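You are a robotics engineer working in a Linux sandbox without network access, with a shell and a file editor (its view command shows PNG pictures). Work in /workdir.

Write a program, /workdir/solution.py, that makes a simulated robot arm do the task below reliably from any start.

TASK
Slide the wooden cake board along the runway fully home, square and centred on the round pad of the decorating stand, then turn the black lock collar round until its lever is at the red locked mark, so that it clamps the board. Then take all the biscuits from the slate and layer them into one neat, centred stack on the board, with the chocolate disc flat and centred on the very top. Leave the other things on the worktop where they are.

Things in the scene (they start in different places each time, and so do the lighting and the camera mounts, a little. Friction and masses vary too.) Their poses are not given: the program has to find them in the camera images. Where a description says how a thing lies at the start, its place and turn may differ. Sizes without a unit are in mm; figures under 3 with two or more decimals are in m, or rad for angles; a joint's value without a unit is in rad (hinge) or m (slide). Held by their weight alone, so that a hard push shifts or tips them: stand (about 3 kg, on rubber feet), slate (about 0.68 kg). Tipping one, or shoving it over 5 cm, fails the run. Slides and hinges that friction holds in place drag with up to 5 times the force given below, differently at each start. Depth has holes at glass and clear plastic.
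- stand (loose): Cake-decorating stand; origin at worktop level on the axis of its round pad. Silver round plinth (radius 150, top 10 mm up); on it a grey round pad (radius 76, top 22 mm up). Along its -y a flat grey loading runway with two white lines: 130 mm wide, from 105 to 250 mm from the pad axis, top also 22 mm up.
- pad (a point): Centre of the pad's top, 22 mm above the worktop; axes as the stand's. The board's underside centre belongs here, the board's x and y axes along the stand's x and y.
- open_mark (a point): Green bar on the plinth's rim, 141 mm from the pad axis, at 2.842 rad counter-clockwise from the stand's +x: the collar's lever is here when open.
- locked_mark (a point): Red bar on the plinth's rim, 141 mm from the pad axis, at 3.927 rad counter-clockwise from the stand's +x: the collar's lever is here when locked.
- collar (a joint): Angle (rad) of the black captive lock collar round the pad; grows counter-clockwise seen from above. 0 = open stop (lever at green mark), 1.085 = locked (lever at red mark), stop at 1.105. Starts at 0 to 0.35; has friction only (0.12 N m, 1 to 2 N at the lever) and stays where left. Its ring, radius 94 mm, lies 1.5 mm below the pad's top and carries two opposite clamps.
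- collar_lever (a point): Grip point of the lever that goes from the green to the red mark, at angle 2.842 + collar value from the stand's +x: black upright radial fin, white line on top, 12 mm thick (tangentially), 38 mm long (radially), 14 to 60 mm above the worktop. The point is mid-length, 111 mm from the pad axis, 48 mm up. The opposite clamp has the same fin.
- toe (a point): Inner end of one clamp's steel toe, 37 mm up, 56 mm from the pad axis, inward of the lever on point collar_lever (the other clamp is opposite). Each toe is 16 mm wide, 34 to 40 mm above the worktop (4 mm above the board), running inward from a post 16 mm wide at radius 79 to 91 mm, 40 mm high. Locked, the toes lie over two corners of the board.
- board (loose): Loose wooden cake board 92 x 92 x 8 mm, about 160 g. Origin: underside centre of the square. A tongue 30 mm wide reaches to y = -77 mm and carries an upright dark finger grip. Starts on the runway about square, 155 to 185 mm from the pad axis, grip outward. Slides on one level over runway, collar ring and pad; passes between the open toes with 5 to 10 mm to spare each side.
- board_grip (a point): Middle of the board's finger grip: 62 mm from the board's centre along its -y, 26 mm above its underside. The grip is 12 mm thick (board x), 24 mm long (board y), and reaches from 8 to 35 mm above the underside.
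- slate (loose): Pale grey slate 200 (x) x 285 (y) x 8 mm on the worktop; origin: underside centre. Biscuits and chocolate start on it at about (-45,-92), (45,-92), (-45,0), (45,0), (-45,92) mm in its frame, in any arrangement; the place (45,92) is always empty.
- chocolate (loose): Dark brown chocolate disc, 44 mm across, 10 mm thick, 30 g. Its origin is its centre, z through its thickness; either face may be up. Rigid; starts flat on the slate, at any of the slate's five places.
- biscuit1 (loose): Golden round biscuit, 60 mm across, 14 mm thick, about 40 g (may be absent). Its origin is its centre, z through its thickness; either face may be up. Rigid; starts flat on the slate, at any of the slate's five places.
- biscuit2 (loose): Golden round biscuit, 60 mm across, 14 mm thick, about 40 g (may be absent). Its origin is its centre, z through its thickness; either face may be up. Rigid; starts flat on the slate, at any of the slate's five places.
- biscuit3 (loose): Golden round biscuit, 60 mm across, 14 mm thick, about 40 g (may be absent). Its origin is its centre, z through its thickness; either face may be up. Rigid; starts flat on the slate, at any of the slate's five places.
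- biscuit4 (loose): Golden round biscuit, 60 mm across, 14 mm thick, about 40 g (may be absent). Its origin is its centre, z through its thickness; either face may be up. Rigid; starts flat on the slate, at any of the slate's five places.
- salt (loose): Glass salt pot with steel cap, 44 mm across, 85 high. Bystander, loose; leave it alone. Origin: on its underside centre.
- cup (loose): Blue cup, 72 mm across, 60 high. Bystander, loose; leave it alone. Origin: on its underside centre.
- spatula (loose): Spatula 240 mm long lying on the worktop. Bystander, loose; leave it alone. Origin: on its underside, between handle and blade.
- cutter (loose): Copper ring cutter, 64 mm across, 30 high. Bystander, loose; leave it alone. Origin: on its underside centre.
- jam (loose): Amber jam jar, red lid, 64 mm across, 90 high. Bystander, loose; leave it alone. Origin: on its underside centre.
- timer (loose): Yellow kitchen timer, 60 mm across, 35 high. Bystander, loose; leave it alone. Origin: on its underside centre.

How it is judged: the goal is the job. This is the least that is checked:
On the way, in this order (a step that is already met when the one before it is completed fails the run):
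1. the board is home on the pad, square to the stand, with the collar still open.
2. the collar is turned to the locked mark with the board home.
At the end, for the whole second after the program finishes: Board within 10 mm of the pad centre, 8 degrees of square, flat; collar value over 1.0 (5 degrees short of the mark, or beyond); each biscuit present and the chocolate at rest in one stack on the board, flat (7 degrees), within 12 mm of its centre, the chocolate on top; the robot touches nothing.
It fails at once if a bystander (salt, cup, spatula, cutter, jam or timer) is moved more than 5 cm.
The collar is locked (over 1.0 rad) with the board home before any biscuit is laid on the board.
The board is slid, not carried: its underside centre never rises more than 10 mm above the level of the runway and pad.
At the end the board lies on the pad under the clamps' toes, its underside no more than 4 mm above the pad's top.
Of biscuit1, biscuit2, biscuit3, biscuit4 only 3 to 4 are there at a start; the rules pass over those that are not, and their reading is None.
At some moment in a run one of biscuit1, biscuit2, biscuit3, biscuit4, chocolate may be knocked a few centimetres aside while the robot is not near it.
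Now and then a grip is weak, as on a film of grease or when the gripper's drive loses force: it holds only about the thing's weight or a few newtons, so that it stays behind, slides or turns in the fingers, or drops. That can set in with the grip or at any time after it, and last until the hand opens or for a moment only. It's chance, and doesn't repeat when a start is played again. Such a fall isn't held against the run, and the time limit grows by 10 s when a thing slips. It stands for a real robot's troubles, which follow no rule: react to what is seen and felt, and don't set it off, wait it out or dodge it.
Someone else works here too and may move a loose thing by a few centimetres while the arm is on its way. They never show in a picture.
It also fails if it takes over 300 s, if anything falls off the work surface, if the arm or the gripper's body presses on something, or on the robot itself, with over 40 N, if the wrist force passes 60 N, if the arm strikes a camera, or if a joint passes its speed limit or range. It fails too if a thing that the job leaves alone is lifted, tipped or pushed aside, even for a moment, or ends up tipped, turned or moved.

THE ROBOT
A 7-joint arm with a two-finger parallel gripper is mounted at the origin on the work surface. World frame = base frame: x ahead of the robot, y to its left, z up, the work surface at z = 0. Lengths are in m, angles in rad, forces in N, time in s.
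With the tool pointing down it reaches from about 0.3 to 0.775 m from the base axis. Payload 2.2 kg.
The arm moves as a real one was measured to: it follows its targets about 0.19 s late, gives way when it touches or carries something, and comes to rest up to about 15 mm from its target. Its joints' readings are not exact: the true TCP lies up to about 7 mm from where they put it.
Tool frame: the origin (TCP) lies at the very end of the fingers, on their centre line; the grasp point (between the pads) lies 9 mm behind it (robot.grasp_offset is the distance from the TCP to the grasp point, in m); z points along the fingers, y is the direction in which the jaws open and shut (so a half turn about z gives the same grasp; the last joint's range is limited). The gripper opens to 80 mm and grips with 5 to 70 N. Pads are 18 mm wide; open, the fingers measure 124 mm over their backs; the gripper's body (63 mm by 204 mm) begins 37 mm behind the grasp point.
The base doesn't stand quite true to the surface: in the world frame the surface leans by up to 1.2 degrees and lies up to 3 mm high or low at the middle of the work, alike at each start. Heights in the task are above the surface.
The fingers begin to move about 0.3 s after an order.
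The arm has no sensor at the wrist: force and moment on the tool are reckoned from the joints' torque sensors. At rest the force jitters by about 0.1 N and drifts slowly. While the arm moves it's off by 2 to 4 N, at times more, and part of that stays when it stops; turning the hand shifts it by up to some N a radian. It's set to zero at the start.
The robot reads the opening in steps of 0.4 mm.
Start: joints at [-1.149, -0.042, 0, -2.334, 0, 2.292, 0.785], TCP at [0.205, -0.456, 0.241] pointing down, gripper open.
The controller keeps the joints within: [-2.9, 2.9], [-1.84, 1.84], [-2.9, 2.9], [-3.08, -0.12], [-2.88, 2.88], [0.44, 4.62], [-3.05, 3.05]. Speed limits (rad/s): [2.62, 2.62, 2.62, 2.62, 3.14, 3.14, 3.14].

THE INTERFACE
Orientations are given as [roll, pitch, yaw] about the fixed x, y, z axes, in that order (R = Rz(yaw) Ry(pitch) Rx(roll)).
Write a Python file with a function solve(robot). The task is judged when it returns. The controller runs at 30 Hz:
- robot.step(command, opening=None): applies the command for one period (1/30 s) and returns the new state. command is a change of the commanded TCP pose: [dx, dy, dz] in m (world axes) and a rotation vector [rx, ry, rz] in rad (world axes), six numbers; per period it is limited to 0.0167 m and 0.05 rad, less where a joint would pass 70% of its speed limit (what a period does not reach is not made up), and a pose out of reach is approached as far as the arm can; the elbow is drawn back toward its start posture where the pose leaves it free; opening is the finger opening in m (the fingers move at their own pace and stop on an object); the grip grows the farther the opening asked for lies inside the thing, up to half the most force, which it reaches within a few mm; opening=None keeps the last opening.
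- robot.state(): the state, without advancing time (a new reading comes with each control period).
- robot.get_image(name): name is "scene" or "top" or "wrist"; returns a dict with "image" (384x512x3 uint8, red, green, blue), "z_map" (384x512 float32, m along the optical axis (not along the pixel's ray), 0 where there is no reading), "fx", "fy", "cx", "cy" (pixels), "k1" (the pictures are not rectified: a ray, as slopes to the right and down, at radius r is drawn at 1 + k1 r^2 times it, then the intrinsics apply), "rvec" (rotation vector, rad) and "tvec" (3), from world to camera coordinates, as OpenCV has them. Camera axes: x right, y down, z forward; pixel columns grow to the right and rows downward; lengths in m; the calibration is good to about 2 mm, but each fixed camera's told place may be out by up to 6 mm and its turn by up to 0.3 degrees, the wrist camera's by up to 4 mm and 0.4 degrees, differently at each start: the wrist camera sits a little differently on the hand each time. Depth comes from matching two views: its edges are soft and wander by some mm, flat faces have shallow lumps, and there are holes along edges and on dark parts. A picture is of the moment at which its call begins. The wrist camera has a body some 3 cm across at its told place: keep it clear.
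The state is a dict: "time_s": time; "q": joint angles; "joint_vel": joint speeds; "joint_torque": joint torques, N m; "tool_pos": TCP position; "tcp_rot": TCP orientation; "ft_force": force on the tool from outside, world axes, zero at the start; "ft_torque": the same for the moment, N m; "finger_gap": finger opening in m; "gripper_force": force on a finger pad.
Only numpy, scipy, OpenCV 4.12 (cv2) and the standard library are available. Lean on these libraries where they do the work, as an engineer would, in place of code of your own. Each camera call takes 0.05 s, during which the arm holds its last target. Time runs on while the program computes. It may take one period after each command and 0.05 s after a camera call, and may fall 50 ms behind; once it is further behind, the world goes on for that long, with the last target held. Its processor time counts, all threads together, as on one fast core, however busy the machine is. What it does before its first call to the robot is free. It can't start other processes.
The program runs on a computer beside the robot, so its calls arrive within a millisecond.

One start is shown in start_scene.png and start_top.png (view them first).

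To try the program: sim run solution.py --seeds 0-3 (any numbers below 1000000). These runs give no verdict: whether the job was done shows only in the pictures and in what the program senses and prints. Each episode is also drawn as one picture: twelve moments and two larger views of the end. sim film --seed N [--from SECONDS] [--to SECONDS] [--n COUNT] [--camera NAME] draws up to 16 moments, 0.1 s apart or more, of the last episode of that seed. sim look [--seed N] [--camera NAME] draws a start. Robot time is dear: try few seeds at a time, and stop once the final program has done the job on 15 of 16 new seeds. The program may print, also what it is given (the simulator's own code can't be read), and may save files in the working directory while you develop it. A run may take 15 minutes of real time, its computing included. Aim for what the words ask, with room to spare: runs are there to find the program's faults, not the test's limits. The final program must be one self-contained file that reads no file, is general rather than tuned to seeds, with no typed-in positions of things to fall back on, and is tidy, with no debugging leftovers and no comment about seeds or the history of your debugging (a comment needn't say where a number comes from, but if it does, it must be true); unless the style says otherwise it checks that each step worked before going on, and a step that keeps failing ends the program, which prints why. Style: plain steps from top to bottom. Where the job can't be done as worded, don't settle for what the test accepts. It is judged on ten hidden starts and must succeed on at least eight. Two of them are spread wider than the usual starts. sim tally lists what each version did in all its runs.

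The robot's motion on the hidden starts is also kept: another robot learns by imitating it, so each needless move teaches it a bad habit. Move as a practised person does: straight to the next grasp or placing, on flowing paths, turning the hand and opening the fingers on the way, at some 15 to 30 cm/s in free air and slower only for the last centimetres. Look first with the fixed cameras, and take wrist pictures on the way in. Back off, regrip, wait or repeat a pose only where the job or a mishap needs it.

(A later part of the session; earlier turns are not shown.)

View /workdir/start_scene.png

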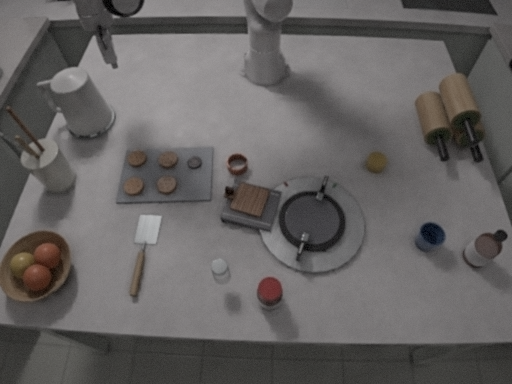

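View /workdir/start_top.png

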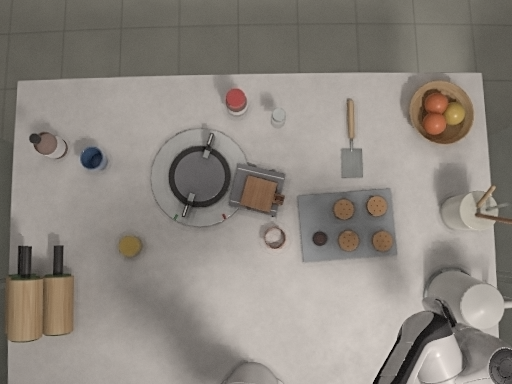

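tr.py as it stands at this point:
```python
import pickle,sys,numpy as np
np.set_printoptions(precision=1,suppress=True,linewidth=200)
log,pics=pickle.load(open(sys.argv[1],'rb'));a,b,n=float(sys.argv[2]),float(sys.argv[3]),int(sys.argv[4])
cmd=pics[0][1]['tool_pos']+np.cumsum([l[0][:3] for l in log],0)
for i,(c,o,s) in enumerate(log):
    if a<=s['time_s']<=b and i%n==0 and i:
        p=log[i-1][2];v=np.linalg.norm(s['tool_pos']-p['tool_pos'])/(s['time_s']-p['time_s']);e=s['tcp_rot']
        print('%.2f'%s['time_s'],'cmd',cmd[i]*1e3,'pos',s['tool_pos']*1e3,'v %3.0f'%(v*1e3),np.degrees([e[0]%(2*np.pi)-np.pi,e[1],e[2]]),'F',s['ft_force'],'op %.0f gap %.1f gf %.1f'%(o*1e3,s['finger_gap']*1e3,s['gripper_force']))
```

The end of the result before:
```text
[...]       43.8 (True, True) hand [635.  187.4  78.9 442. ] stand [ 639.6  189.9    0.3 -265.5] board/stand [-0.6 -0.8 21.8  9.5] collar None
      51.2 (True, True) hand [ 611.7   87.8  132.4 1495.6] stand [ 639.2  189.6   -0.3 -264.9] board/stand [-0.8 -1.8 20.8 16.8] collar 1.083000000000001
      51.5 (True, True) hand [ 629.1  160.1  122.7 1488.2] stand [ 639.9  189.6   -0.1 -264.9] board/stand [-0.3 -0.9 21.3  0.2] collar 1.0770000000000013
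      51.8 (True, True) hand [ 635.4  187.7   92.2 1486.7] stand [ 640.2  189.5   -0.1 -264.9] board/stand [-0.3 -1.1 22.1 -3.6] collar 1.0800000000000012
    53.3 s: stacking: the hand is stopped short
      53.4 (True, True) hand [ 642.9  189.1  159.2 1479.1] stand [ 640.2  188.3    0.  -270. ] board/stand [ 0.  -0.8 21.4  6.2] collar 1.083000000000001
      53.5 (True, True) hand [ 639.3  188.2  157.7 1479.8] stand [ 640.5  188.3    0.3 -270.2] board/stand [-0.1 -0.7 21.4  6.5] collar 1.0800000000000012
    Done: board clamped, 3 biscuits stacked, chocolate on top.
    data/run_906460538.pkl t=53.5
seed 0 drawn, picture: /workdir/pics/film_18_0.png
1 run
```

View /workdir/pics/film_18_0.png

```bash
cd /workdir; python3 tr.py data/run_906460538.pkl 2.5 22 4 | cut -c1-170; python3 tr.py data/run_906460538.pkl 29 38 6
```

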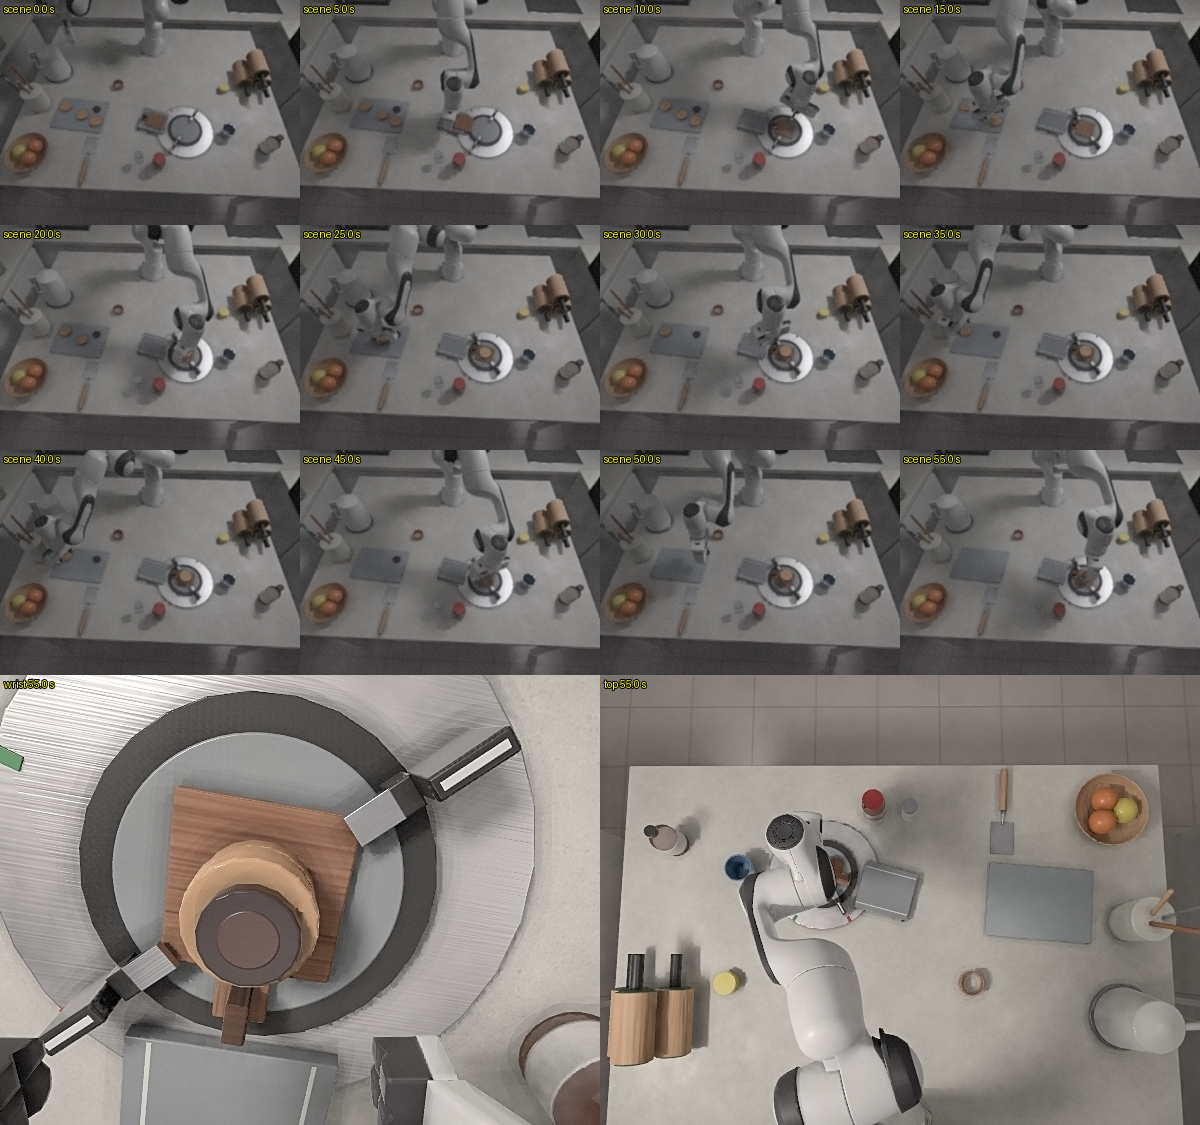

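```text
2.59 cmd [ 513.2 -108.5  160.3] pos [ 474.7 -139.4  178.5] v 217 [ 0.2 -0.  48.6] F [-10.5  -9.6  -0.7] op 40 gap 40.0 gf 0.0
2.73 cmd [536.9 -81.9 145.3] pos [ 494.5 -116.2  169.6] v 252 [ 0.1  0.1 57. ] F [-10.1 -11.8   0.1] op 40 gap 40.0 gf 0.0
2.91 cmd [566.9 -49.  119. ] pos [523.3 -81.6 152.3] v 247 [ 0.2  0.  66.3] F [ -8.4 -12.1   0.1] op 40 gap 40.0 gf 0.0
3.04 cmd [583.8 -27.   91. ] pos [544.4 -58.8 135.8] v 290 [ 0.1  0.1 71.3] F [ -8.4 -11.5   1.5] op 40 gap 40.0 gf 0.0
3.23 cmd [585.8 -34.3  62. ] pos [568.6 -27.3 102.3] v 239 [ 0.5 -0.5 73.8] F [ -7.6 -10.7   2.7] op 40 gap 40.0 gf 0.0
3.41 cmd [587.4 -20.7  62.2] pos [575.4 -27.6  65.8] v 185 [ 0.6 -0.3 74. ] F [ -8.6 -11.3  -1.1] op 40 gap 40.0 gf 0.0
3.54 cmd [585.1 -26.3  46.6] pos [577.6 -28.   53.5] v  57 [ 0.8 -0.4 73.7] F [ -8.2 -11.4  -0.1] op 40 gap 40.0 gf 0.0
3.67 cmd [583.3 -27.5  42.6] pos [578.7 -26.5  48.8] v  34 [ 0.5 -0.3 73.8] F [ -8.2 -11.3   0.6] op 40 gap 40.0 gf 0.0
3.81 cmd [583.8 -26.2  43.7] pos [578.1 -26.6  45.2] v  22 [ 0.5 -0.  73.8] F [ -7.7 -12.3   0.3] op 4 gap 40.0 gf 0.0
3.94 cmd [582.8 -24.7  43.6] pos [578.1 -27.4  44. ] v   5 [ 0.4  0.1 73.9] F [ -8.3 -11.3   0.7] op 4 gap 40.0 gf 0.0
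4.08 cmd [582.2 -25.   43.7] pos [578.2 -27.   43.7] v   7 [ 0.4  0.2 73.8] F [ -8.3 -10.8   0.7] op 4 gap 36.4 gf 0.0
4.21 cmd [581.5 -25.5  44.2] pos [578.3 -26.2  43.5] v   4 [ 0.4  0.2 73.6] F [ -7.6 -11.    0.2] op 4 gap 24.2 gf 0.0
4.34 cmd [581.  -25.2  44.8] pos [578.3 -26.2  43.2] v   2 [ 0.4  0.3 73.4] F [ -8.2 -11.5   1.5] op 4 gap 11.9 gf 34.9
4.53 cmd [583.9 -12.4  45.4] pos [578.8 -25.7  43.2] v   5 [ 0.3  0.2 73.2] F [ -8.5 -13.3   2.2] op 4 gap 11.9 gf 34.8
4.66 cmd [589.    4.   45.6] pos [579.6 -20.7  43.5] v  69 [ 0.2  0.1 73.4] F [ -8.4 -14.   -1.8] op 4 gap 11.9 gf 34.8
4.79 cmd [594.8  14.1  45.3] pos [581.6  -5.8  44.3] v 129 [ 0.1 -0.  74. ] F [ -9.2 -12.7  -2.6] op 4 gap 11.9 gf 34.8
4.97 cmd [599.2  32.4  44.3] pos [588.   15.   45.5] v  96 [-0.4 -0.1 74.4] F [ -8.7 -12.7  -2.4] op 4 gap 11.9 gf 34.8
5.11 cmd [603.6  49.6  46. ] pos [592.2  26.6  44.6] v 102 [-0.5 -0.2 74.6] F [ -9.  -13.6  -2. ] op 4 gap 11.9 gf 34.8
5.24 cmd [606.9  62.   45.8] pos [596.7  41.6  44.8] v 124 [-0.5 -0.2 74.8] F [ -7.6 -12.6  -3. ] op 4 gap 11.9 gf 34.8
5.42 cmd [613.2  80.7  45.9] pos [601.5  61.5  45.4] v  92 [-0.4 -0.2 74.9] F [ -8.  -13.8  -1.6] op 4 gap 11.9 gf 34.8
5.56 cmd [617.3  97.3  46.6] pos [605.3  73.9  45.3] v 109 [-0.4 -0.2 75. ] F [ -8.7 -13.3  -2. ] op 4 gap 11.9 gf 34.8
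5.69 cmd [620.  108.8  46.3] pos [610.   89.5  45.8] v 123 [-0.4 -0.2 75.1] F [ -8.2 -13.8  -2.4] op 4 gap 11.9 gf 34.8
5.88 cmd [625.4 123.5  47.1] pos [614.3 108.1  45.8] v  84 [-0.4 -0.2 75.2] F [ -7.1 -12.6  -2.1] op 4 gap 11.9 gf 34.8
6.01 cmd [626.4 130.9  47.3] pos [617.6 116.7  45.9] v  72 [-0.3 -0.2 75.1] F [ -8.  -12.2  -2.8] op 4 gap 11.9 gf 34.8
6.14 cmd [625.6 130.4  46.9] pos [620.6 125.5  46.2] v  62 [-0.4 -0.2 75.1] F [ -7.3 -12.7  -1.3] op 4 gap 11.9 gf 34.8
6.28 cmd [626.2 130.6  47.8] pos [621.5 129.6  46. ] v  13 [-0.4 -0.2 75.1] F [ -7.4 -12.7  -2.3] op 4 gap 11.9 gf 34.8
6.46 cmd [625.5 133.4  47.6] pos [622.1 129.2  46. ] v   4 [-0.3 -0.1 74.8] F [ -8.  -12.7  -1. ] op 28 gap 11.9 gf 34.8
6.59 cmd [625.2 132.6  47.6] pos [622.2 129.8  46. ] v   6 [-0.3 -0.1 74.8] F [ -8.  -12.3  -1.3] op 28 gap 11.9 gf 34.8
6.72 cmd [625.1 132.2  47.8] pos [622.2 130.4  46. ] v   5 [-0.3 -0.1 74.7] F [ -7.7 -11.8  -0.8] op 28 gap 15.0 gf 0.0
6.86 cmd [624.1 132.2  52.2] pos [622.7 130.4  46.3] v   2 [-0.4 -0.1 74.5] F [ -8.9 -11.7  -1.4] op 28 gap 26.1 gf 0.0
6.99 cmd [623.3 132.   73.3] pos [623.2 130.6  46.9] v  12 [-0.4 -0.1 74.4] F [ -9.  -11.8  -1.9] op 28 gap 27.7 gf 0.0
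7.12 cmd [618.5 134.4 103.8] pos [624.9 131.1  54. ] v  95 [-0.3 -0.1 74.3] F [ -8.2 -11.2  -2.2] op 28 gap 27.7 gf 0.0
7.26 cmd [607.6 146.  115.9] pos [627.  132.1  76.5] v 208 [-0.2 -0.3 71.9] F [ -7.7 -11.6  -2.1] op 40 gap 27.7 gf 0.0
7.39 cmd [599.6 154.2 117.1] pos [624.5 139.2 102.6] v 192 [-0.4 -0.4 64.8] F [ -7.  -11.8  -0.8] op 40 gap 27.7 gf 0.0
7.53 cmd [594.9 157.5 121.3] pos [614.3 152.4 115. ] v 134 [-0.4 -0.4 57.1] F [ -7.4 -10.3   0.1] op 40 gap 27.7 gf 0.0
7.71 cmd [590.9 170.7 128.7] pos [603.  161.1 116.5] v  44 [-0.2  0.1 45.9] F [-8.3 -8.8 -1.7] op 40 gap 38.8 gf 0.0
7.89 cmd [578.8 186.3 128.9] pos [597.9 170.3 120. ] v  81 [-0.2 -0.1 32.8] F [-7.8 -8.6 -1.4] op 40 gap 40.0 gf 0.0
8.03 cmd [576.8 189.4 128.6] pos [590.4 182.9 122.1] v 111 [-0.3 -0.  24.8] F [-8.6 -5.9 -0.7] op 40 gap 40.0 gf 0.0
8.21 cmd [570.3 202.9 128.9] pos [582.1 192.5 122.2] v  44 [-0.3  0.2 11.8] F [-8.8 -5.3  0.5] op 40 gap 40.0 gf 0.0
8.34 cmd [560.8 216.5 126.6] pos [577.9 198.3 122.1] v  71 [-0.4  0.3  3.6] F [-7.2 -5.1 -0.2] op 40 gap 40.0 gf 0.0
8.53 cmd [556.2 225.8 121.8] pos [566.7 214.  120.4] v 111 [-0.7  0.5 -8.2] F [-7.3 -3.1 -0.9] op 40 gap 40.0 gf 0.0
8.66 cmd [544.9 243.9 105.2] pos [560.2 224.  118. ] v  85 [ -0.6   0.4 -16.6] F [-6.2 -2.7 -0.2] op 40 gap 40.0 gf 0.0
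8.84 cmd [546.6 249.6  72.7] pos [546.8 239.8 108.2] v 153 [ -0.6   0.3 -27.1] F [-4.9 -1.1  2.2] op 40 gap 40.0 gf 0.0
9.03 cmd [548.7 249.2  68.2] pos [539.9 247.7  80.4] v 170 [ -0.7   0.2 -30.3] F [-5.4 -0.8 -0.2] op 40 gap 40.0 gf 0.0
9.16 cmd [549.6 255.9  58.1] pos [539.8 244.1  64.2] v  87 [ -1.    0.  -30.9] F [-4.6 -0.   0.1] op 40 gap 40.0 gf 0.0
9.29 cmd [550.  252.7  52.8] pos [541.2 246.6  58. ] v  42 [ -0.9  -0.1 -30.8] F [-4.2 -1.1  0.4] op 40 gap 40.0 gf 0.0
9.43 cmd [550.6 252.   52.2] pos [542.2 248.3  55.1] v  21 [ -0.8  -0.  -30.7] F [-6.2 -1.  -0.1] op 40 gap 40.0 gf 0.0
9.56 cmd [550.2 254.   52.9] pos [543.2 247.3  53.2] v  13 [ -0.7   0.  -30.9] F [-5.5 -0.7  0.1] op 4 gap 40.0 gf 0.0
9.69 cmd [550.1 253.2  52.4] pos [543.7 247.8  53.2] v  10 [ -0.6   0.2 -30.9] F [-5.6 -1.6  0.2] op 4 gap 40.0 gf 0.0
9.82 cmd [550.3 251.8  52.1] pos [543.6 248.9  53.4] v   5 [ -0.5   0.3 -30.9] F [-5.  -1.7  0.4] op 4 gap 33.7 gf 0.0
9.96 cmd [550.3 252.   52.3] pos [543.7 248.8  53.3] v   4 [ -0.4   0.3 -30.9] F [-5.2 -2.1  1. ] op 4 gap 21.0 gf 0.0
10.09 cmd [549.2 250.1  52.2] pos [544.  248.8  53.2] v   2 [ -0.4   0.3 -30.8] F [-7.2 -1.4  2.1] op 4 gap 11.9 gf 35.0
10.22 cmd [544.5 241.7  52.2] pos [543.9 248.8  53.1] v   1 [ -0.4   0.3 -30.6] F [-8.  -1.2  4.8] op 4 gap 11.9 gf 35.0
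10.36 cmd [537.3 226.8  52.1] pos [543.3 247.5  53. ] v  31 [ -0.4   0.3 -28.6] F [-10.   -0.4   8.4] op 4 gap 11.9 gf 35.7
10.49 cmd [535.5 217.7  52. ] pos [538.5 238.4  52.8] v  87 [ -0.4   0.5 -24.1] F [-10.6   2.9   5. ] op 4 gap 11.9 gf 35.1
10.62 cmd [532.7 204.7  51.9] pos [534.4 228.3  52.6] v  83 [ -0.3   0.5 -18.5] F [-10.9   2.6   5.9] op 4 gap 11.9 gf 35.0
10.76 cmd [531.9 193.5  51.8] pos [531.2 217.3  52.4] v  86 [ -0.3   0.6 -12.8] F [-13.2   2.7   5.8] op 4 gap 11.9 gf 35.0
10.89 cmd [532.1 182.4  51.8] pos [529.2 206.1  52.2] v  85 [-0.2  0.6 -7.1] F [-12.4   2.4   5. ] op 4 gap 11.9 gf 34.9
11.03 cmd [533.3 171.5  51.7] pos [528.3 195.   52. ] v  83 [-0.2  0.6 -1.4] F [-13.7   1.7   5. ] op 4 gap 11.9 gf 34.9
11.16 cmd [535.6 161.   51.6] pos [528.5 183.8  51.8] v  84 [-0.1  0.6  4.3] F [-14.5   1.9   3.2] op 4 gap 11.9 gf 34.9
11.29 cmd [538.9 151.   51.5] pos [529.9 172.9  51.6] v  82 [-0.1  0.6  9.9] F [-16.    0.1   5.2] op 4 gap 11.9 gf 34.9
11.43 cmd [542.9 141.5  51.4] pos [532.3 162.2  51.4] v  82 [-0.   0.6 15.5] F [-14.4  -0.5   3.1] op 4 gap 11.9 gf 35.0
11.56 cmd [546.1 135.9  51.3] pos [535.6 152.2  51.3] v  76 [ 0.1  0.5 20.9] F [-11.8   0.7  -1.7] op 4 gap 11.9 gf 35.0
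11.69 cmd [548.1 133.   51.3] pos [538.6 144.8  51.2] v  50 [ 0.1  0.2 25.2] F [-9.1  0.  -2. ] op 4 gap 11.9 gf 35.0
11.82 cmd [548.9 132.   51.3] pos [540.8 140.5  51.1] v  27 [ 0.1  0.1 27.7] F [-9.6 -0.5 -2.2] op 4 gap 11.9 gf 35.0
11.96 cmd [549.1 132.3  51.3] pos [541.9 138.5  51.1] v   8 [ 0.1  0.1 28.9] F [-9.  -1.1 -2.1] op 4 gap 11.9 gf 35.0
12.09 cmd [549.6 131.8  51.3] pos [541.9 138.4  51.1] v   0 [ 0.1  0.1 29.2] F [-9.4 -2.5 -2.4] op 4 gap 11.9 gf 35.0
12.22 cmd [549.5 132.5  51.4] pos [542.  138.3  51.1] v   1 [ 0.1  0.1 29.3] F [-10.   -2.3  -2.6] op 4 gap 11.9 gf 35.0
12.41 cmd [549.7 132.6  51.4] pos [542.1 138.3  51.1] v   0 [ 0.1  0.1 29.3] F [-10.3  -2.5  -2.5] op 28 gap 11.9 gf 35.0
12.54 cmd [549.7 132.8  51.4] pos [542.1 138.2  51.1] v   1 [ 0.1  0.1 29.3] F [-10.   -2.4  -2.3] op 28 gap 11.9 gf 35.0
12.68 cmd [549.8 133.1  51.4] pos [542.2 137.9  51.1] v   4 [ 0.1  0.1 29.4] F [-9.8 -4.1 -1.1] op 28 gap 13.1 gf 0.0
12.86 cmd [547.2 138.7  53.9] pos [544.2 133.8  51.6] v  17 [-0.1  0.  29.3] F [-9.3 -5.6 -0.3] op 80 gap 26.5 gf 0.0
12.99 cmd [547.1 138.3  69.8] pos [544.2 134.5  51.7] v  11 [-0.2  0.  29.4] F [-9.5 -6.5 -0.5] op 80 gap 27.7 gf 0.0
13.12 cmd [543.4 136.   99.4] pos [546.6 135.9  55.6] v  63 [-0.3 -0.3 29.5] F [-10.2  -6.6  -2.4] op 80 gap 28.9 gf 0.0
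13.26 cmd [543.8 116.2 119.4] pos [548.6 135.4  72.6] v 172 [-0.4 -0.2 29.4] F [-10.   -6.7  -3.6] op 80 gap 40.4 gf 0.0
13.39 cmd [544.6  77.2 131.6] pos [552.5 128.   99.8] v 233 [-0.5 -0.4 29.8] F [-9.7 -3.7 -0.7] op 80 gap 53.5 gf 0.0
13.53 cmd [549.1  45.  134.6] pos [555.1  98.7 122.1] v 309 [-0.7 -0.3 30.2] F [-9.6 -3.2  0.4] op 80 gap 66.9 gf 0.0
13.66 cmd [554.2  13.8 139.5] pos [557.2  58.  132.3] v 309 [-0.7 -0.3 30.8] F [-9.3 -4.9  0.4] op 80 gap 78.4 gf 0.0
13.79 cmd [561.8 -22.9 144.1] pos [558.9  20.7 134.5] v 263 [-0.7 -0.1 31.9] F [-9.7 -5.4 -0.1] op 80 gap 80.0 gf 0.0
13.93 cmd [571. -62. 145.] pos [560.6 -13.4 136.4] v 261 [-0.6 -0.  33.2] F [-10.2  -5.5  -1.3] op 80 gap 80.0 gf 0.0
14.06 cmd [577.4 -98.5 137. ] pos [564.9 -49.7 142.5] v 285 [-0.7 -0.1 34.6] F [-10.7  -4.6  -0.6] op 80 gap 80.0 gf 0.0
14.19 cmd [ 584.4 -134.6  132.9] pos [569.6 -86.8 143.9] v 277 [-0.8 -0.1 36.1] F [-9.5 -6.2 -0.2] op 80 gap 80.0 gf 0.0
14.32 cmd [ 591.2 -172.7  129.6] pos [ 574.6 -122.8  139. ] v 274 [-0.7  0.  37.5] F [-9.5 -6.2 -1.2] op 80 gap 80.0 gf 0.0
14.46 cmd [ 596.3 -209.6  120.6] pos [ 580.8 -158.8  133.6] v 280 [-0.7  0.1 38.8] F [-9.5 -6.6 -0.9] op 80 gap 80.0 gf 0.0
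14.64 cmd [ 604.3 -256.6  101.8] pos [ 588.  -208.4  123.9] v 265 [-0.7  0.2 40.3] F [-9.  -8.1 -0.9] op 80 gap 80.0 gf 0.0
14.78 cmd [ 611.5 -295.4   72.3] pos [ 592.4 -240.7  112.6] v 286 [-0.6  0.1 38.3] F [-9.2 -4.8  0.2] op 80 gap 80.0 gf 0.0
14.96 cmd [ 612.1 -294.3   45. ] pos [ 598.5 -288.7   82.9] v 283 [-0.3  0.1 33. ] F [-9.2 -8.   1.1] op 80 gap 80.0 gf 0.0
15.09 cmd [ 616.4 -301.5   47.5] pos [ 598.  -297.8   55.2] v 188 [ 0.8  0.5 26.1] F [-10.4  -5.8   0.5] op 80 gap 80.0 gf 0.0
15.28 cmd [ 608.2 -302.5   43.1] pos [ 605.3 -298.7   41.4] v  33 [ 0.4  0.5 19.5] F [-9.5 -5.2 -0.4] op 80 gap 80.0 gf 0.0
15.46 cmd [ 608.1 -302.2   41.4] pos [ 606.1 -299.4   41.8] v   3 [ 0.3  0.4 21.3] F [-10.5  -4.8  -0.1] op 80 gap 80.0 gf 0.0
15.59 cmd [ 606.9 -302.4   43.2] pos [ 605.9 -299.5   41.6] v   5 [ 0.3  0.4 25.7] F [-9.3 -5.6 -0.4] op 80 gap 80.0 gf 0.0
15.72 cmd [ 605.8 -303.7   44.7] pos [ 605.7 -298.9   40.7] v   6 [ 0.5  0.4 33.3] F [-8.7 -6.2 -0.2] op 80 gap 80.0 gf 0.0
15.86 cmd [ 605.8 -301.    41.2] pos [ 604.9 -301.    40.4] v  21 [ 0.5  0.3 39.9] F [-9.8 -6.3  0.2] op 80 gap 80.0 gf 0.0
15.99 cmd [ 605.5 -300.6   25.7] pos [ 604.5 -301.6   39.9] v   8 [ 0.5  0.2 45.8] F [-9.7 -7.7  0.4] op 80 gap 80.0 gf 0.0
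16.12 cmd [ 605.5 -301.8   14.9] pos [ 604.  -300.5   34.6] v  66 [ 0.5  0.1 49.1] F [-9.5 -8.5  1.2] op 80 gap 80.0 gf 0.0
16.26 cmd [ 607.5 -303.3   12.1] pos [ 602.3 -299.1   22.6] v  97 [ 0.6  0.2 50.8] F [-9.6 -9.1  0.9] op 80 gap 80.0 gf 0.0
16.39 cmd [ 609.3 -304.1   14. ] pos [ 600.9 -298.5   13.1] v  50 [ 0.6  0.2 51.4] F [-9.1 -9.2 -0.5] op 80 gap 80.0 gf 0.0
16.52 cmd [ 608.2 -303.7   11.5] pos [ 602.1 -299.2   11.9] v  20 [ 0.5  0.2 51.5] F [-8.7 -9.1 -0.6] op 52 gap 80.0 gf 0.0
16.66 cmd [ 607.1 -303.3    9.5] pos [ 603.5 -299.8   13.1] v   3 [ 0.3  0.1 51.6] F [-9.9 -8.  -0.7] op 52 gap 80.0 gf 0.0
16.79 cmd [ 607.9 -303.8   10.8] pos [ 603.1 -299.7   12.4] v   8 [ 0.4  0.1 51.6] F [-9.5 -8.6 -1.8] op 52 gap 73.7 gf 0.0
16.93 cmd [ 608.  -304.    10.8] pos [ 603.  -299.6   12. ] v   0 [ 0.4  0.2 51.6] F [-8.7 -9.1 -0.8] op 52 gap 61.0 gf 0.2
17.06 cmd [ 608.  -304.    15.5] pos [ 603.  -299.6   12.1] v   0 [ 0.4  0.2 51.6] F [-9.  -8.9 -0.8] op 52 gap 59.4 gf 35.0
17.19 cmd [ 607.3 -303.8   36.5] pos [ 603.7 -300.    12.7] v  17 [ 0.3  0.1 51.6] F [-9.5 -8.3 -2. ] op 52 gap 59.4 gf 35.0
17.32 cmd [ 602.8 -297.6   69.8] pos [ 607.3 -301.7   19.1] v  92 [-0.3  0.  51.6] F [-9.4 -9.5 -3.9] op 52 gap 59.4 gf 35.0
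17.46 cmd [ 600.1 -272.5   97.8] pos [ 611.2 -302.7   40.8] v 210 [-0.6 -0.1 51.7] F [ -9.3 -10.8  -3.6] op 52 gap 59.4 gf 35.0
17.59 cmd [ 599.9 -238.8  116.7] pos [ 613.6 -292.    73.7] v 285 [-0.6 -0.5 52.1] F [-10.1 -11.1  -2.7] op 52 gap 59.4 gf 35.0
17.73 cmd [ 600.4 -204.3  124.4] pos [ 615.2 -262.9  103.1] v 327 [-0.6 -0.8 52.1] F [ -9.3 -11.1  -1.6] op 52 gap 59.4 gf 35.0
17.86 cmd [ 601.3 -171.   132.7] pos [ 616.  -222.3  119.4] v 327 [-0.4 -0.8 52.3] F [ -8.7 -10.7  -1.2] op 52 gap 59.4 gf 35.0
17.99 cmd [ 605.6 -138.4  140.8] pos [ 614.7 -182.   125.7] v 287 [ 0.1 -0.5 52.4] F [-8.7 -8.7 -0.7] op 52 gap 59.4 gf 35.0
18.12 cmd [609.8 -98.9 143.5] pos [ 614.8 -147.6  131.3] v 255 [ 0.3 -0.4 52.3] F [ -9.  -10.1  -1.4] op 52 gap 59.4 gf 35.0
18.26 cmd [613.1 -61.6 143.1] pos [ 616.9 -112.2  136.3] v 280 [ 0.3 -0.4 52.2] F [ -9.1 -11.2  -0.2] op 52 gap 59.4 gf 35.0
18.39 cmd [617.1 -27.5 144. ] pos [619.1 -73.6 138. ] v 290 [ 0.4 -0.3 52.3] F [ -9.  -11.2  -1.1] op 52 gap 59.4 gf 35.0
18.52 cmd [621.1   9.5 144. ] pos [621.3 -36.5 138. ] v 271 [ 0.5 -0.3 52.3] F [ -8.7 -10.4  -0.1] op 52 gap 59.4 gf 35.0
18.66 cmd [626.4  47.9 140.9] pos [622.5  -0.8 138.2] v 269 [ 0.5 -0.2 52.2] F [ -8.9 -10.4  -1.8] op 52 gap 59.4 gf 35.0
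18.79 cmd [633.4  84.7 133.8] pos [622.1  35.9 138.8] v 279 [ 0.4 -0.2 52.2] F [ -9.4 -10.6  -1. ] op 52 gap 59.4 gf 35.0
18.93 cmd [637.5 120.8 122.6] pos [624.1  73.1 138.2] v 278 [ 0.1 -0.4 52.2] F [ -8.7 -10.4  -0.2] op 52 gap 59.4 gf 35.0
19.11 cmd [642.5 168.6 102.7] pos [627.7 118.9 127.3] v 237 [ 0.2 -0.3 52.3] F [ -8.7 -10.    0.1] op 52 gap 59.4 gf 35.0
19.29 cmd [645.3 179.5  74.4] pos [630.6 163.7 106.6] v 282 [ 0.5  0.1 52.2] F [-9.6 -9.1 -0.2] op 52 gap 59.4 gf 35.0
19.43 cmd [648.4 182.5  55.9] pos [631.8 185.5  85.8] v 196 [ 0.6  0.2 52.4] F [-8.9 -7.9  1. ] op 52 gap 59.4 gf 35.0
19.61 cmd [646.9 193.   49.7] pos [635.8 185.3  57.1] v 129 [ 0.8  0.4 52. ] F [-8.7 -8.3  0.1] op 52 gap 59.4 gf 35.0
19.74 cmd [644.5 191.3  43. ] pos [638.5 186.3  48.8] v  48 [ 0.7  0.2 52. ] F [-9.2 -9.5  0.2] op 52 gap 59.4 gf 35.0
19.88 cmd [645.7 189.4  40.9] pos [637.8 189.   44.8] v  30 [ 0.7  0.3 52.3] F [-9.7 -9.1 -0. ] op 52 gap 59.4 gf 35.0
20.01 cmd [644.8 191.4  41.6] pos [637.9 188.3  42.1] v  19 [ 0.5  0.3 52.2] F [-9.1 -8.5  0.5] op 75 gap 59.4 gf 35.0
20.14 cmd [643.9 192.1  40.8] pos [638.3 187.8  41.9] v   4 [ 0.4  0.3 52.2] F [-9.1 -7.9  0.6] op 75 gap 59.4 gf 35.0
20.27 cmd [643.8 191.7  41.2] pos [638.2 188.4  41.8] v   4 [ 0.3  0.4 52.3] F [-9.  -9.3 -0.1] op 75 gap 60.6 gf 0.0
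20.51 cmd [643.  192.   44.4] pos [638.3 188.5  41.8] v   2 [ 0.2  0.4 52.4] F [-8.2 -9.6 -0.2] op 75 gap 74.8 gf 0.0
20.64 cmd [642.4 192.2  60. ] pos [638.6 188.4  42. ] v   6 [ 0.2  0.4 52.4] F [-8.  -9.9 -0.9] op 75 gap 75.2 gf 0.0
20.77 cmd [638.4 188.9  89.3] pos [641.1 189.4  46.3] v  69 [-0.1  0.1 52.4] F [-9.4 -8.7 -2.7] op 75 gap 75.2 gf 0.0
20.91 cmd [630.8 166.5 110.2] pos [645.2 189.8  64. ] v 175 [-0.5 -0.4 52.2] F [-9.2 -8.3 -4.3] op 75 gap 75.2 gf 0.0
21.04 cmd [624.1 131.1 125. ] pos [645.7 179.6  90.4] v 233 [-0.9 -0.2 52. ] F [-9.  -8.1 -1.7] op 80 gap 75.2 gf 0.0
21.18 cmd [617.4  96.1 130.3] pos [642.1 151.9 112.9] v 299 [-1.  -0.2 52.3] F [-9.5 -6.4 -0.4] op 80 gap 75.2 gf 0.0
21.31 cmd [611.3  64.7 136.3] pos [635.3 111.3 125. ] v 328 [-0.8  0.1 52.5] F [-9.2 -7.5 -0.1] op 80 gap 79.2 gf 0.0
21.44 cmd [608.2  30.5 142.1] pos [626.1  72.2 129.6] v 284 [-0.3  0.6 53. ] F [-10.   -7.8  -1.4] op 80 gap 80.0 gf 0.0
21.57 cmd [605.7  -8.7 142.9] pos [618.5  38.  134.1] v 261 [ 0.1  0.8 53.8] F [-7.9 -7.6 -0.3] op 80 gap 80.0 gf 0.0
21.71 cmd [601.7 -45.7 141.8] pos [613.4   2.4 137.8] v 281 [ 0.1  0.8 54.7] F [-9.  -7.1 -0.7] op 80 gap 80.0 gf 0.0
21.84 cmd [598.5 -80.3 142.6] pos [608.3 -35.7 138.3] v 288 [ 0.2  0.8 55.6] F [-9.1 -7.8 -1. ] op 80 gap 80.0 gf 0.0
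21.98 cmd [ 594.8 -117.5  142.8] pos [603.5 -72.4 137.6] v 272 [ 0.3  0.7 56.5] F [-9.  -9.1  0.3] op 80 gap 80.0 gf 0.0
29.18 cmd [642.1 192.9  59.7] pos [637.2 188.5  55.9] v   1 [-0.2  0.5 25.1] F [-9.5 -6.2  0.3] op 75 gap 75.2 gf 0.0
29.38 cmd [638.9 191.5  94.2] pos [639.2 189.4  58.5] v  47 [-0.2  0.2 24.9] F [-10.1  -5.8  -2.9] op 75 gap 75.2 gf 0.0
29.57 cmd [627.1 157.8 118.8] pos [644.  188.9  82.4] v 168 [-0.4 -0.5 24.6] F [-9.6 -3.7 -2.7] op 80 gap 75.2 gf 0.0
29.77 cmd [613.7 104.1 130.4] pos [640.1 160.  112.2] v 264 [-0.8 -0.6 24.9] F [-9.8 -2.2 -1.1] op 80 gap 75.2 gf 0.0
29.98 cmd [602.2  56.4 138.3] pos [626.9 100.1 125.9] v 323 [-0.6  0.3 25.4] F [-7.7 -4.8 -0.8] op 80 gap 79.6 gf 0.0
30.18 cmd [594.1   0.7 141.1] pos [612.   46.  132.7] v 261 [-0.3  0.7 26.7] F [-8.7 -4.4  0.5] op 80 gap 80.0 gf 0.0
30.38 cmd [586.5 -54.1 142.3] pos [600.2  -7.3 136.3] v 285 [-0.2  0.8 28.5] F [-8.6 -4.  -0.7] op 80 gap 80.0 gf 0.0
30.57 cmd [ 577.5 -107.1  143. ] pos [590.2 -63.2 137.1] v 277 [-0.   0.8 30.4] F [-9.  -5.1 -0.1] op 80 gap 80.0 gf 0.0
30.77 cmd [ 568.6 -163.7  141.4] pos [ 580.1 -116.6  137.7] v 276 [ 0.1  0.7 32.5] F [-8.  -5.  -0.4] op 80 gap 80.0 gf 0.0
30.98 cmd [ 563.7 -219.   137.6] pos [ 566.6 -171.2  137.9] v 280 [ 0.1  0.7 34.6] F [-8.1 -6.3 -0.6] op 80 gap 80.0 gf 0.0
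31.18 cmd [ 556.1 -276.6  128.1] pos [ 555.4 -224.5  139.2] v 272 [-0.2  0.3 36.6] F [-8.4 -5.6 -0.6] op 80 gap 80.0 gf 0.0
31.38 cmd [ 547.1 -331.8  122.4] pos [ 547.3 -279.7  132.1] v 287 [-0.5  0.2 38.5] F [-9.6 -5.5 -0.7] op 80 gap 80.0 gf 0.0
31.57 cmd [ 537.6 -386.6  111. ] pos [ 538.4 -334.5  123.1] v 277 [-0.6  0.3 39.9] F [-9.1 -7.2 -0. ] op 80 gap 80.0 gf 0.0
31.82 cmd [ 526.7 -450.    81.5] pos [ 526.1 -400.5  108.7] v 266 [-0.6  0.3 41.2] F [-8.6 -6.3 -1. ] op 80 gap 80.0 gf 0.0
32.08 cmd [ 521.9 -475.6   48. ] pos [ 515.1 -459.5   76.1] v 298 [-0.4  0.5 41.6] F [-7.8 -8.7  1. ] op 80 gap 80.0 gf 0.0
32.27 cmd [ 520.7 -492.4   55. ] pos [ 511.5 -480.5   45.9] v  90 [ 0.1  0.2 45.7] F [-9.9 -8.  -0.9] op 80 gap 80.0 gf 0.0
32.52 cmd [ 514.5 -489.6   50. ] pos [ 516.6 -488.6   49.5] v  25 [-0.3  0.2 55.6] F [-8.6 -9.8 -0.5] op 80 gap 80.0 gf 0.0
32.77 cmd [ 512.8 -489.1   51.8] pos [ 515.1 -489.7   49. ] v   7 [-0.3  0.1 68.3] F [ -7.9 -10.6  -0.3] op 80 gap 80.0 gf 0.0
33.02 cmd [ 510.1 -488.8   51.2] pos [ 515.5 -489.5   49.4] v  15 [-0.3  0.1 81.1] F [ -7.  -11.1  -1.5] op 80 gap 80.0 gf 0.0
33.27 cmd [ 510.1 -488.8   52.4] pos [ 514.1 -488.9   48.5] v   6 [-0.2  0.  94.3] F [ -4.3 -13.2  -1.1] op 80 gap 80.0 gf 0.0
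33.52 cmd [ 509.  -488.5   52. ] pos [ 514.  -488.6   48.9] v   6 [ -0.2   0.1 107.7] F [ -3.9 -13.4  -1. ] op 80 gap 80.0 gf 0.0
33.77 cmd [ 509.8 -487.1   52.5] pos [ 512.8 -489.3   48.6] v   0 [ -0.2   0.1 107.5] F [ -3.6 -13.5  -0.4] op 80 gap 80.0 gf 0.0
33.98 cmd [ 511.3 -486.1   53.8] pos [ 511.6 -489.9   47.8] v  14 [-0.3 -0.1 99.6] F [ -4.4 -14.   -1.4] op 80 gap 80.0 gf 0.0
34.23 cmd [ 509.5 -489.    55.6] pos [ 513.2 -487.3   46.7] v  16 [-0.1 -0.2 86.9] F [ -7.  -13.4  -0.8] op 80 gap 80.0 gf 0.0
34.48 cmd [ 511.8 -486.5   55.3] pos [ 511.9 -489.3   47.8] v   2 [-0.  -0.1 74.2] F [ -7.9 -11.1  -0.3] op 80 gap 80.0 gf 0.0
34.73 cmd [ 511.  -487.7   55.7] pos [ 513.  -488.3   48.1] v  15 [ 0.1  0.2 63. ] F [ -8.6 -10.5  -1. ] op 80 gap 80.0 gf 0.0
34.98 cmd [ 510.8 -488.2   55.6] pos [ 513.4 -488.1   48.4] v   3 [ 0.   0.2 65.6] F [ -8.4 -10.4  -1.2] op 80 gap 80.0 gf 0.0
35.17 cmd [ 509.7 -489.2   73.5] pos [ 513.9 -487.8   48.9] v  14 [-0.   0.  73.3] F [ -8.9 -11.7  -1.8] op 80 gap 80.0 gf 0.0
35.38 cmd [ 508.8 -485.1   95.8] pos [ 514.6 -490.8   64.2] v 130 [-0.3  0.2 75.2] F [ -7.9 -12.4  -3.3] op 80 gap 80.0 gf 0.0
35.67 cmd [ 508.2 -486.3   94.9] pos [ 514.6 -489.4   90.6] v  28 [-0.5  0.2 75.4] F [ -6.4 -12.3  -0.2] op 80 gap 80.0 gf 0.0
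35.92 cmd [ 507.9 -487.2  137.4] pos [ 513.8 -488.6   94.8] v  82 [-0.4  0.1 75.4] F [ -7.6 -12.   -3. ] op 80 gap 80.0 gf 0.0
36.17 cmd [ 507.9 -487.1  125.7] pos [ 512.7 -491.3  132.6] v 131 [-0.5  0.2 67.5] F [ -6.8 -11.    0.4] op 80 gap 80.0 gf 0.0
36.42 cmd [ 509.8 -489.5  109.8] pos [ 507.3 -489.   125.8] v  96 [ 0.4 -0.2 54.9] F [-9.8 -9.4 -0. ] op 80 gap 80.0 gf 0.0
36.62 cmd [ 511.9 -492.7   85.7] pos [ 506.2 -487.1  108.1] v  90 [ 1.  -0.  42.6] F [-10.1  -7.6   0.8] op 80 gap 80.0 gf 0.0
36.88 cmd [ 513.8 -494.9   54.4] pos [ 506.1 -487.2   81.7] v 112 [ 0.8  0.2 25.9] F [-8.8 -6.1  1.2] op 80 gap 80.0 gf 0.0
37.12 cmd [ 513.  -499.1   34.6] pos [ 513.2 -481.6   52.5] v 116 [0.9 0.2 9.6] F [-6.2  1.   2.8] op 80 gap 80.0 gf 0.0
37.38 cmd [ 512.1 -503.5   29.5] pos [ 513.4 -481.2   31.6] v  52 [ 1.1  0.6 -7.5] F [-3.7  5.5  1.6] op 80 gap 80.0 gf 0.0
37.58 cmd [ 508.8 -508.9   31.1] pos [ 516.2 -482.3   28.2] v  50 [  0.9   0.6 -21.8] F [-4.2  6.1 -2.5] op 80 gap 80.0 gf 0.0
37.77 cmd [ 516.4 -498.8   36.8] pos [ 506.1 -499.3   31.3] v 103 [ -0.2   0.2 -38.8] F [-4.3  1.  -1.3] op 80 gap 80.0 gf 0.0
37.98 cmd [ 514.9 -495.    39.2] pos [ 509.1 -501.1   35.4] v  65 [ -0.   -0.4 -55. ] F [-2.5 -0.8 -1.2] op 80 gap 80.0 gf 0.0
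```

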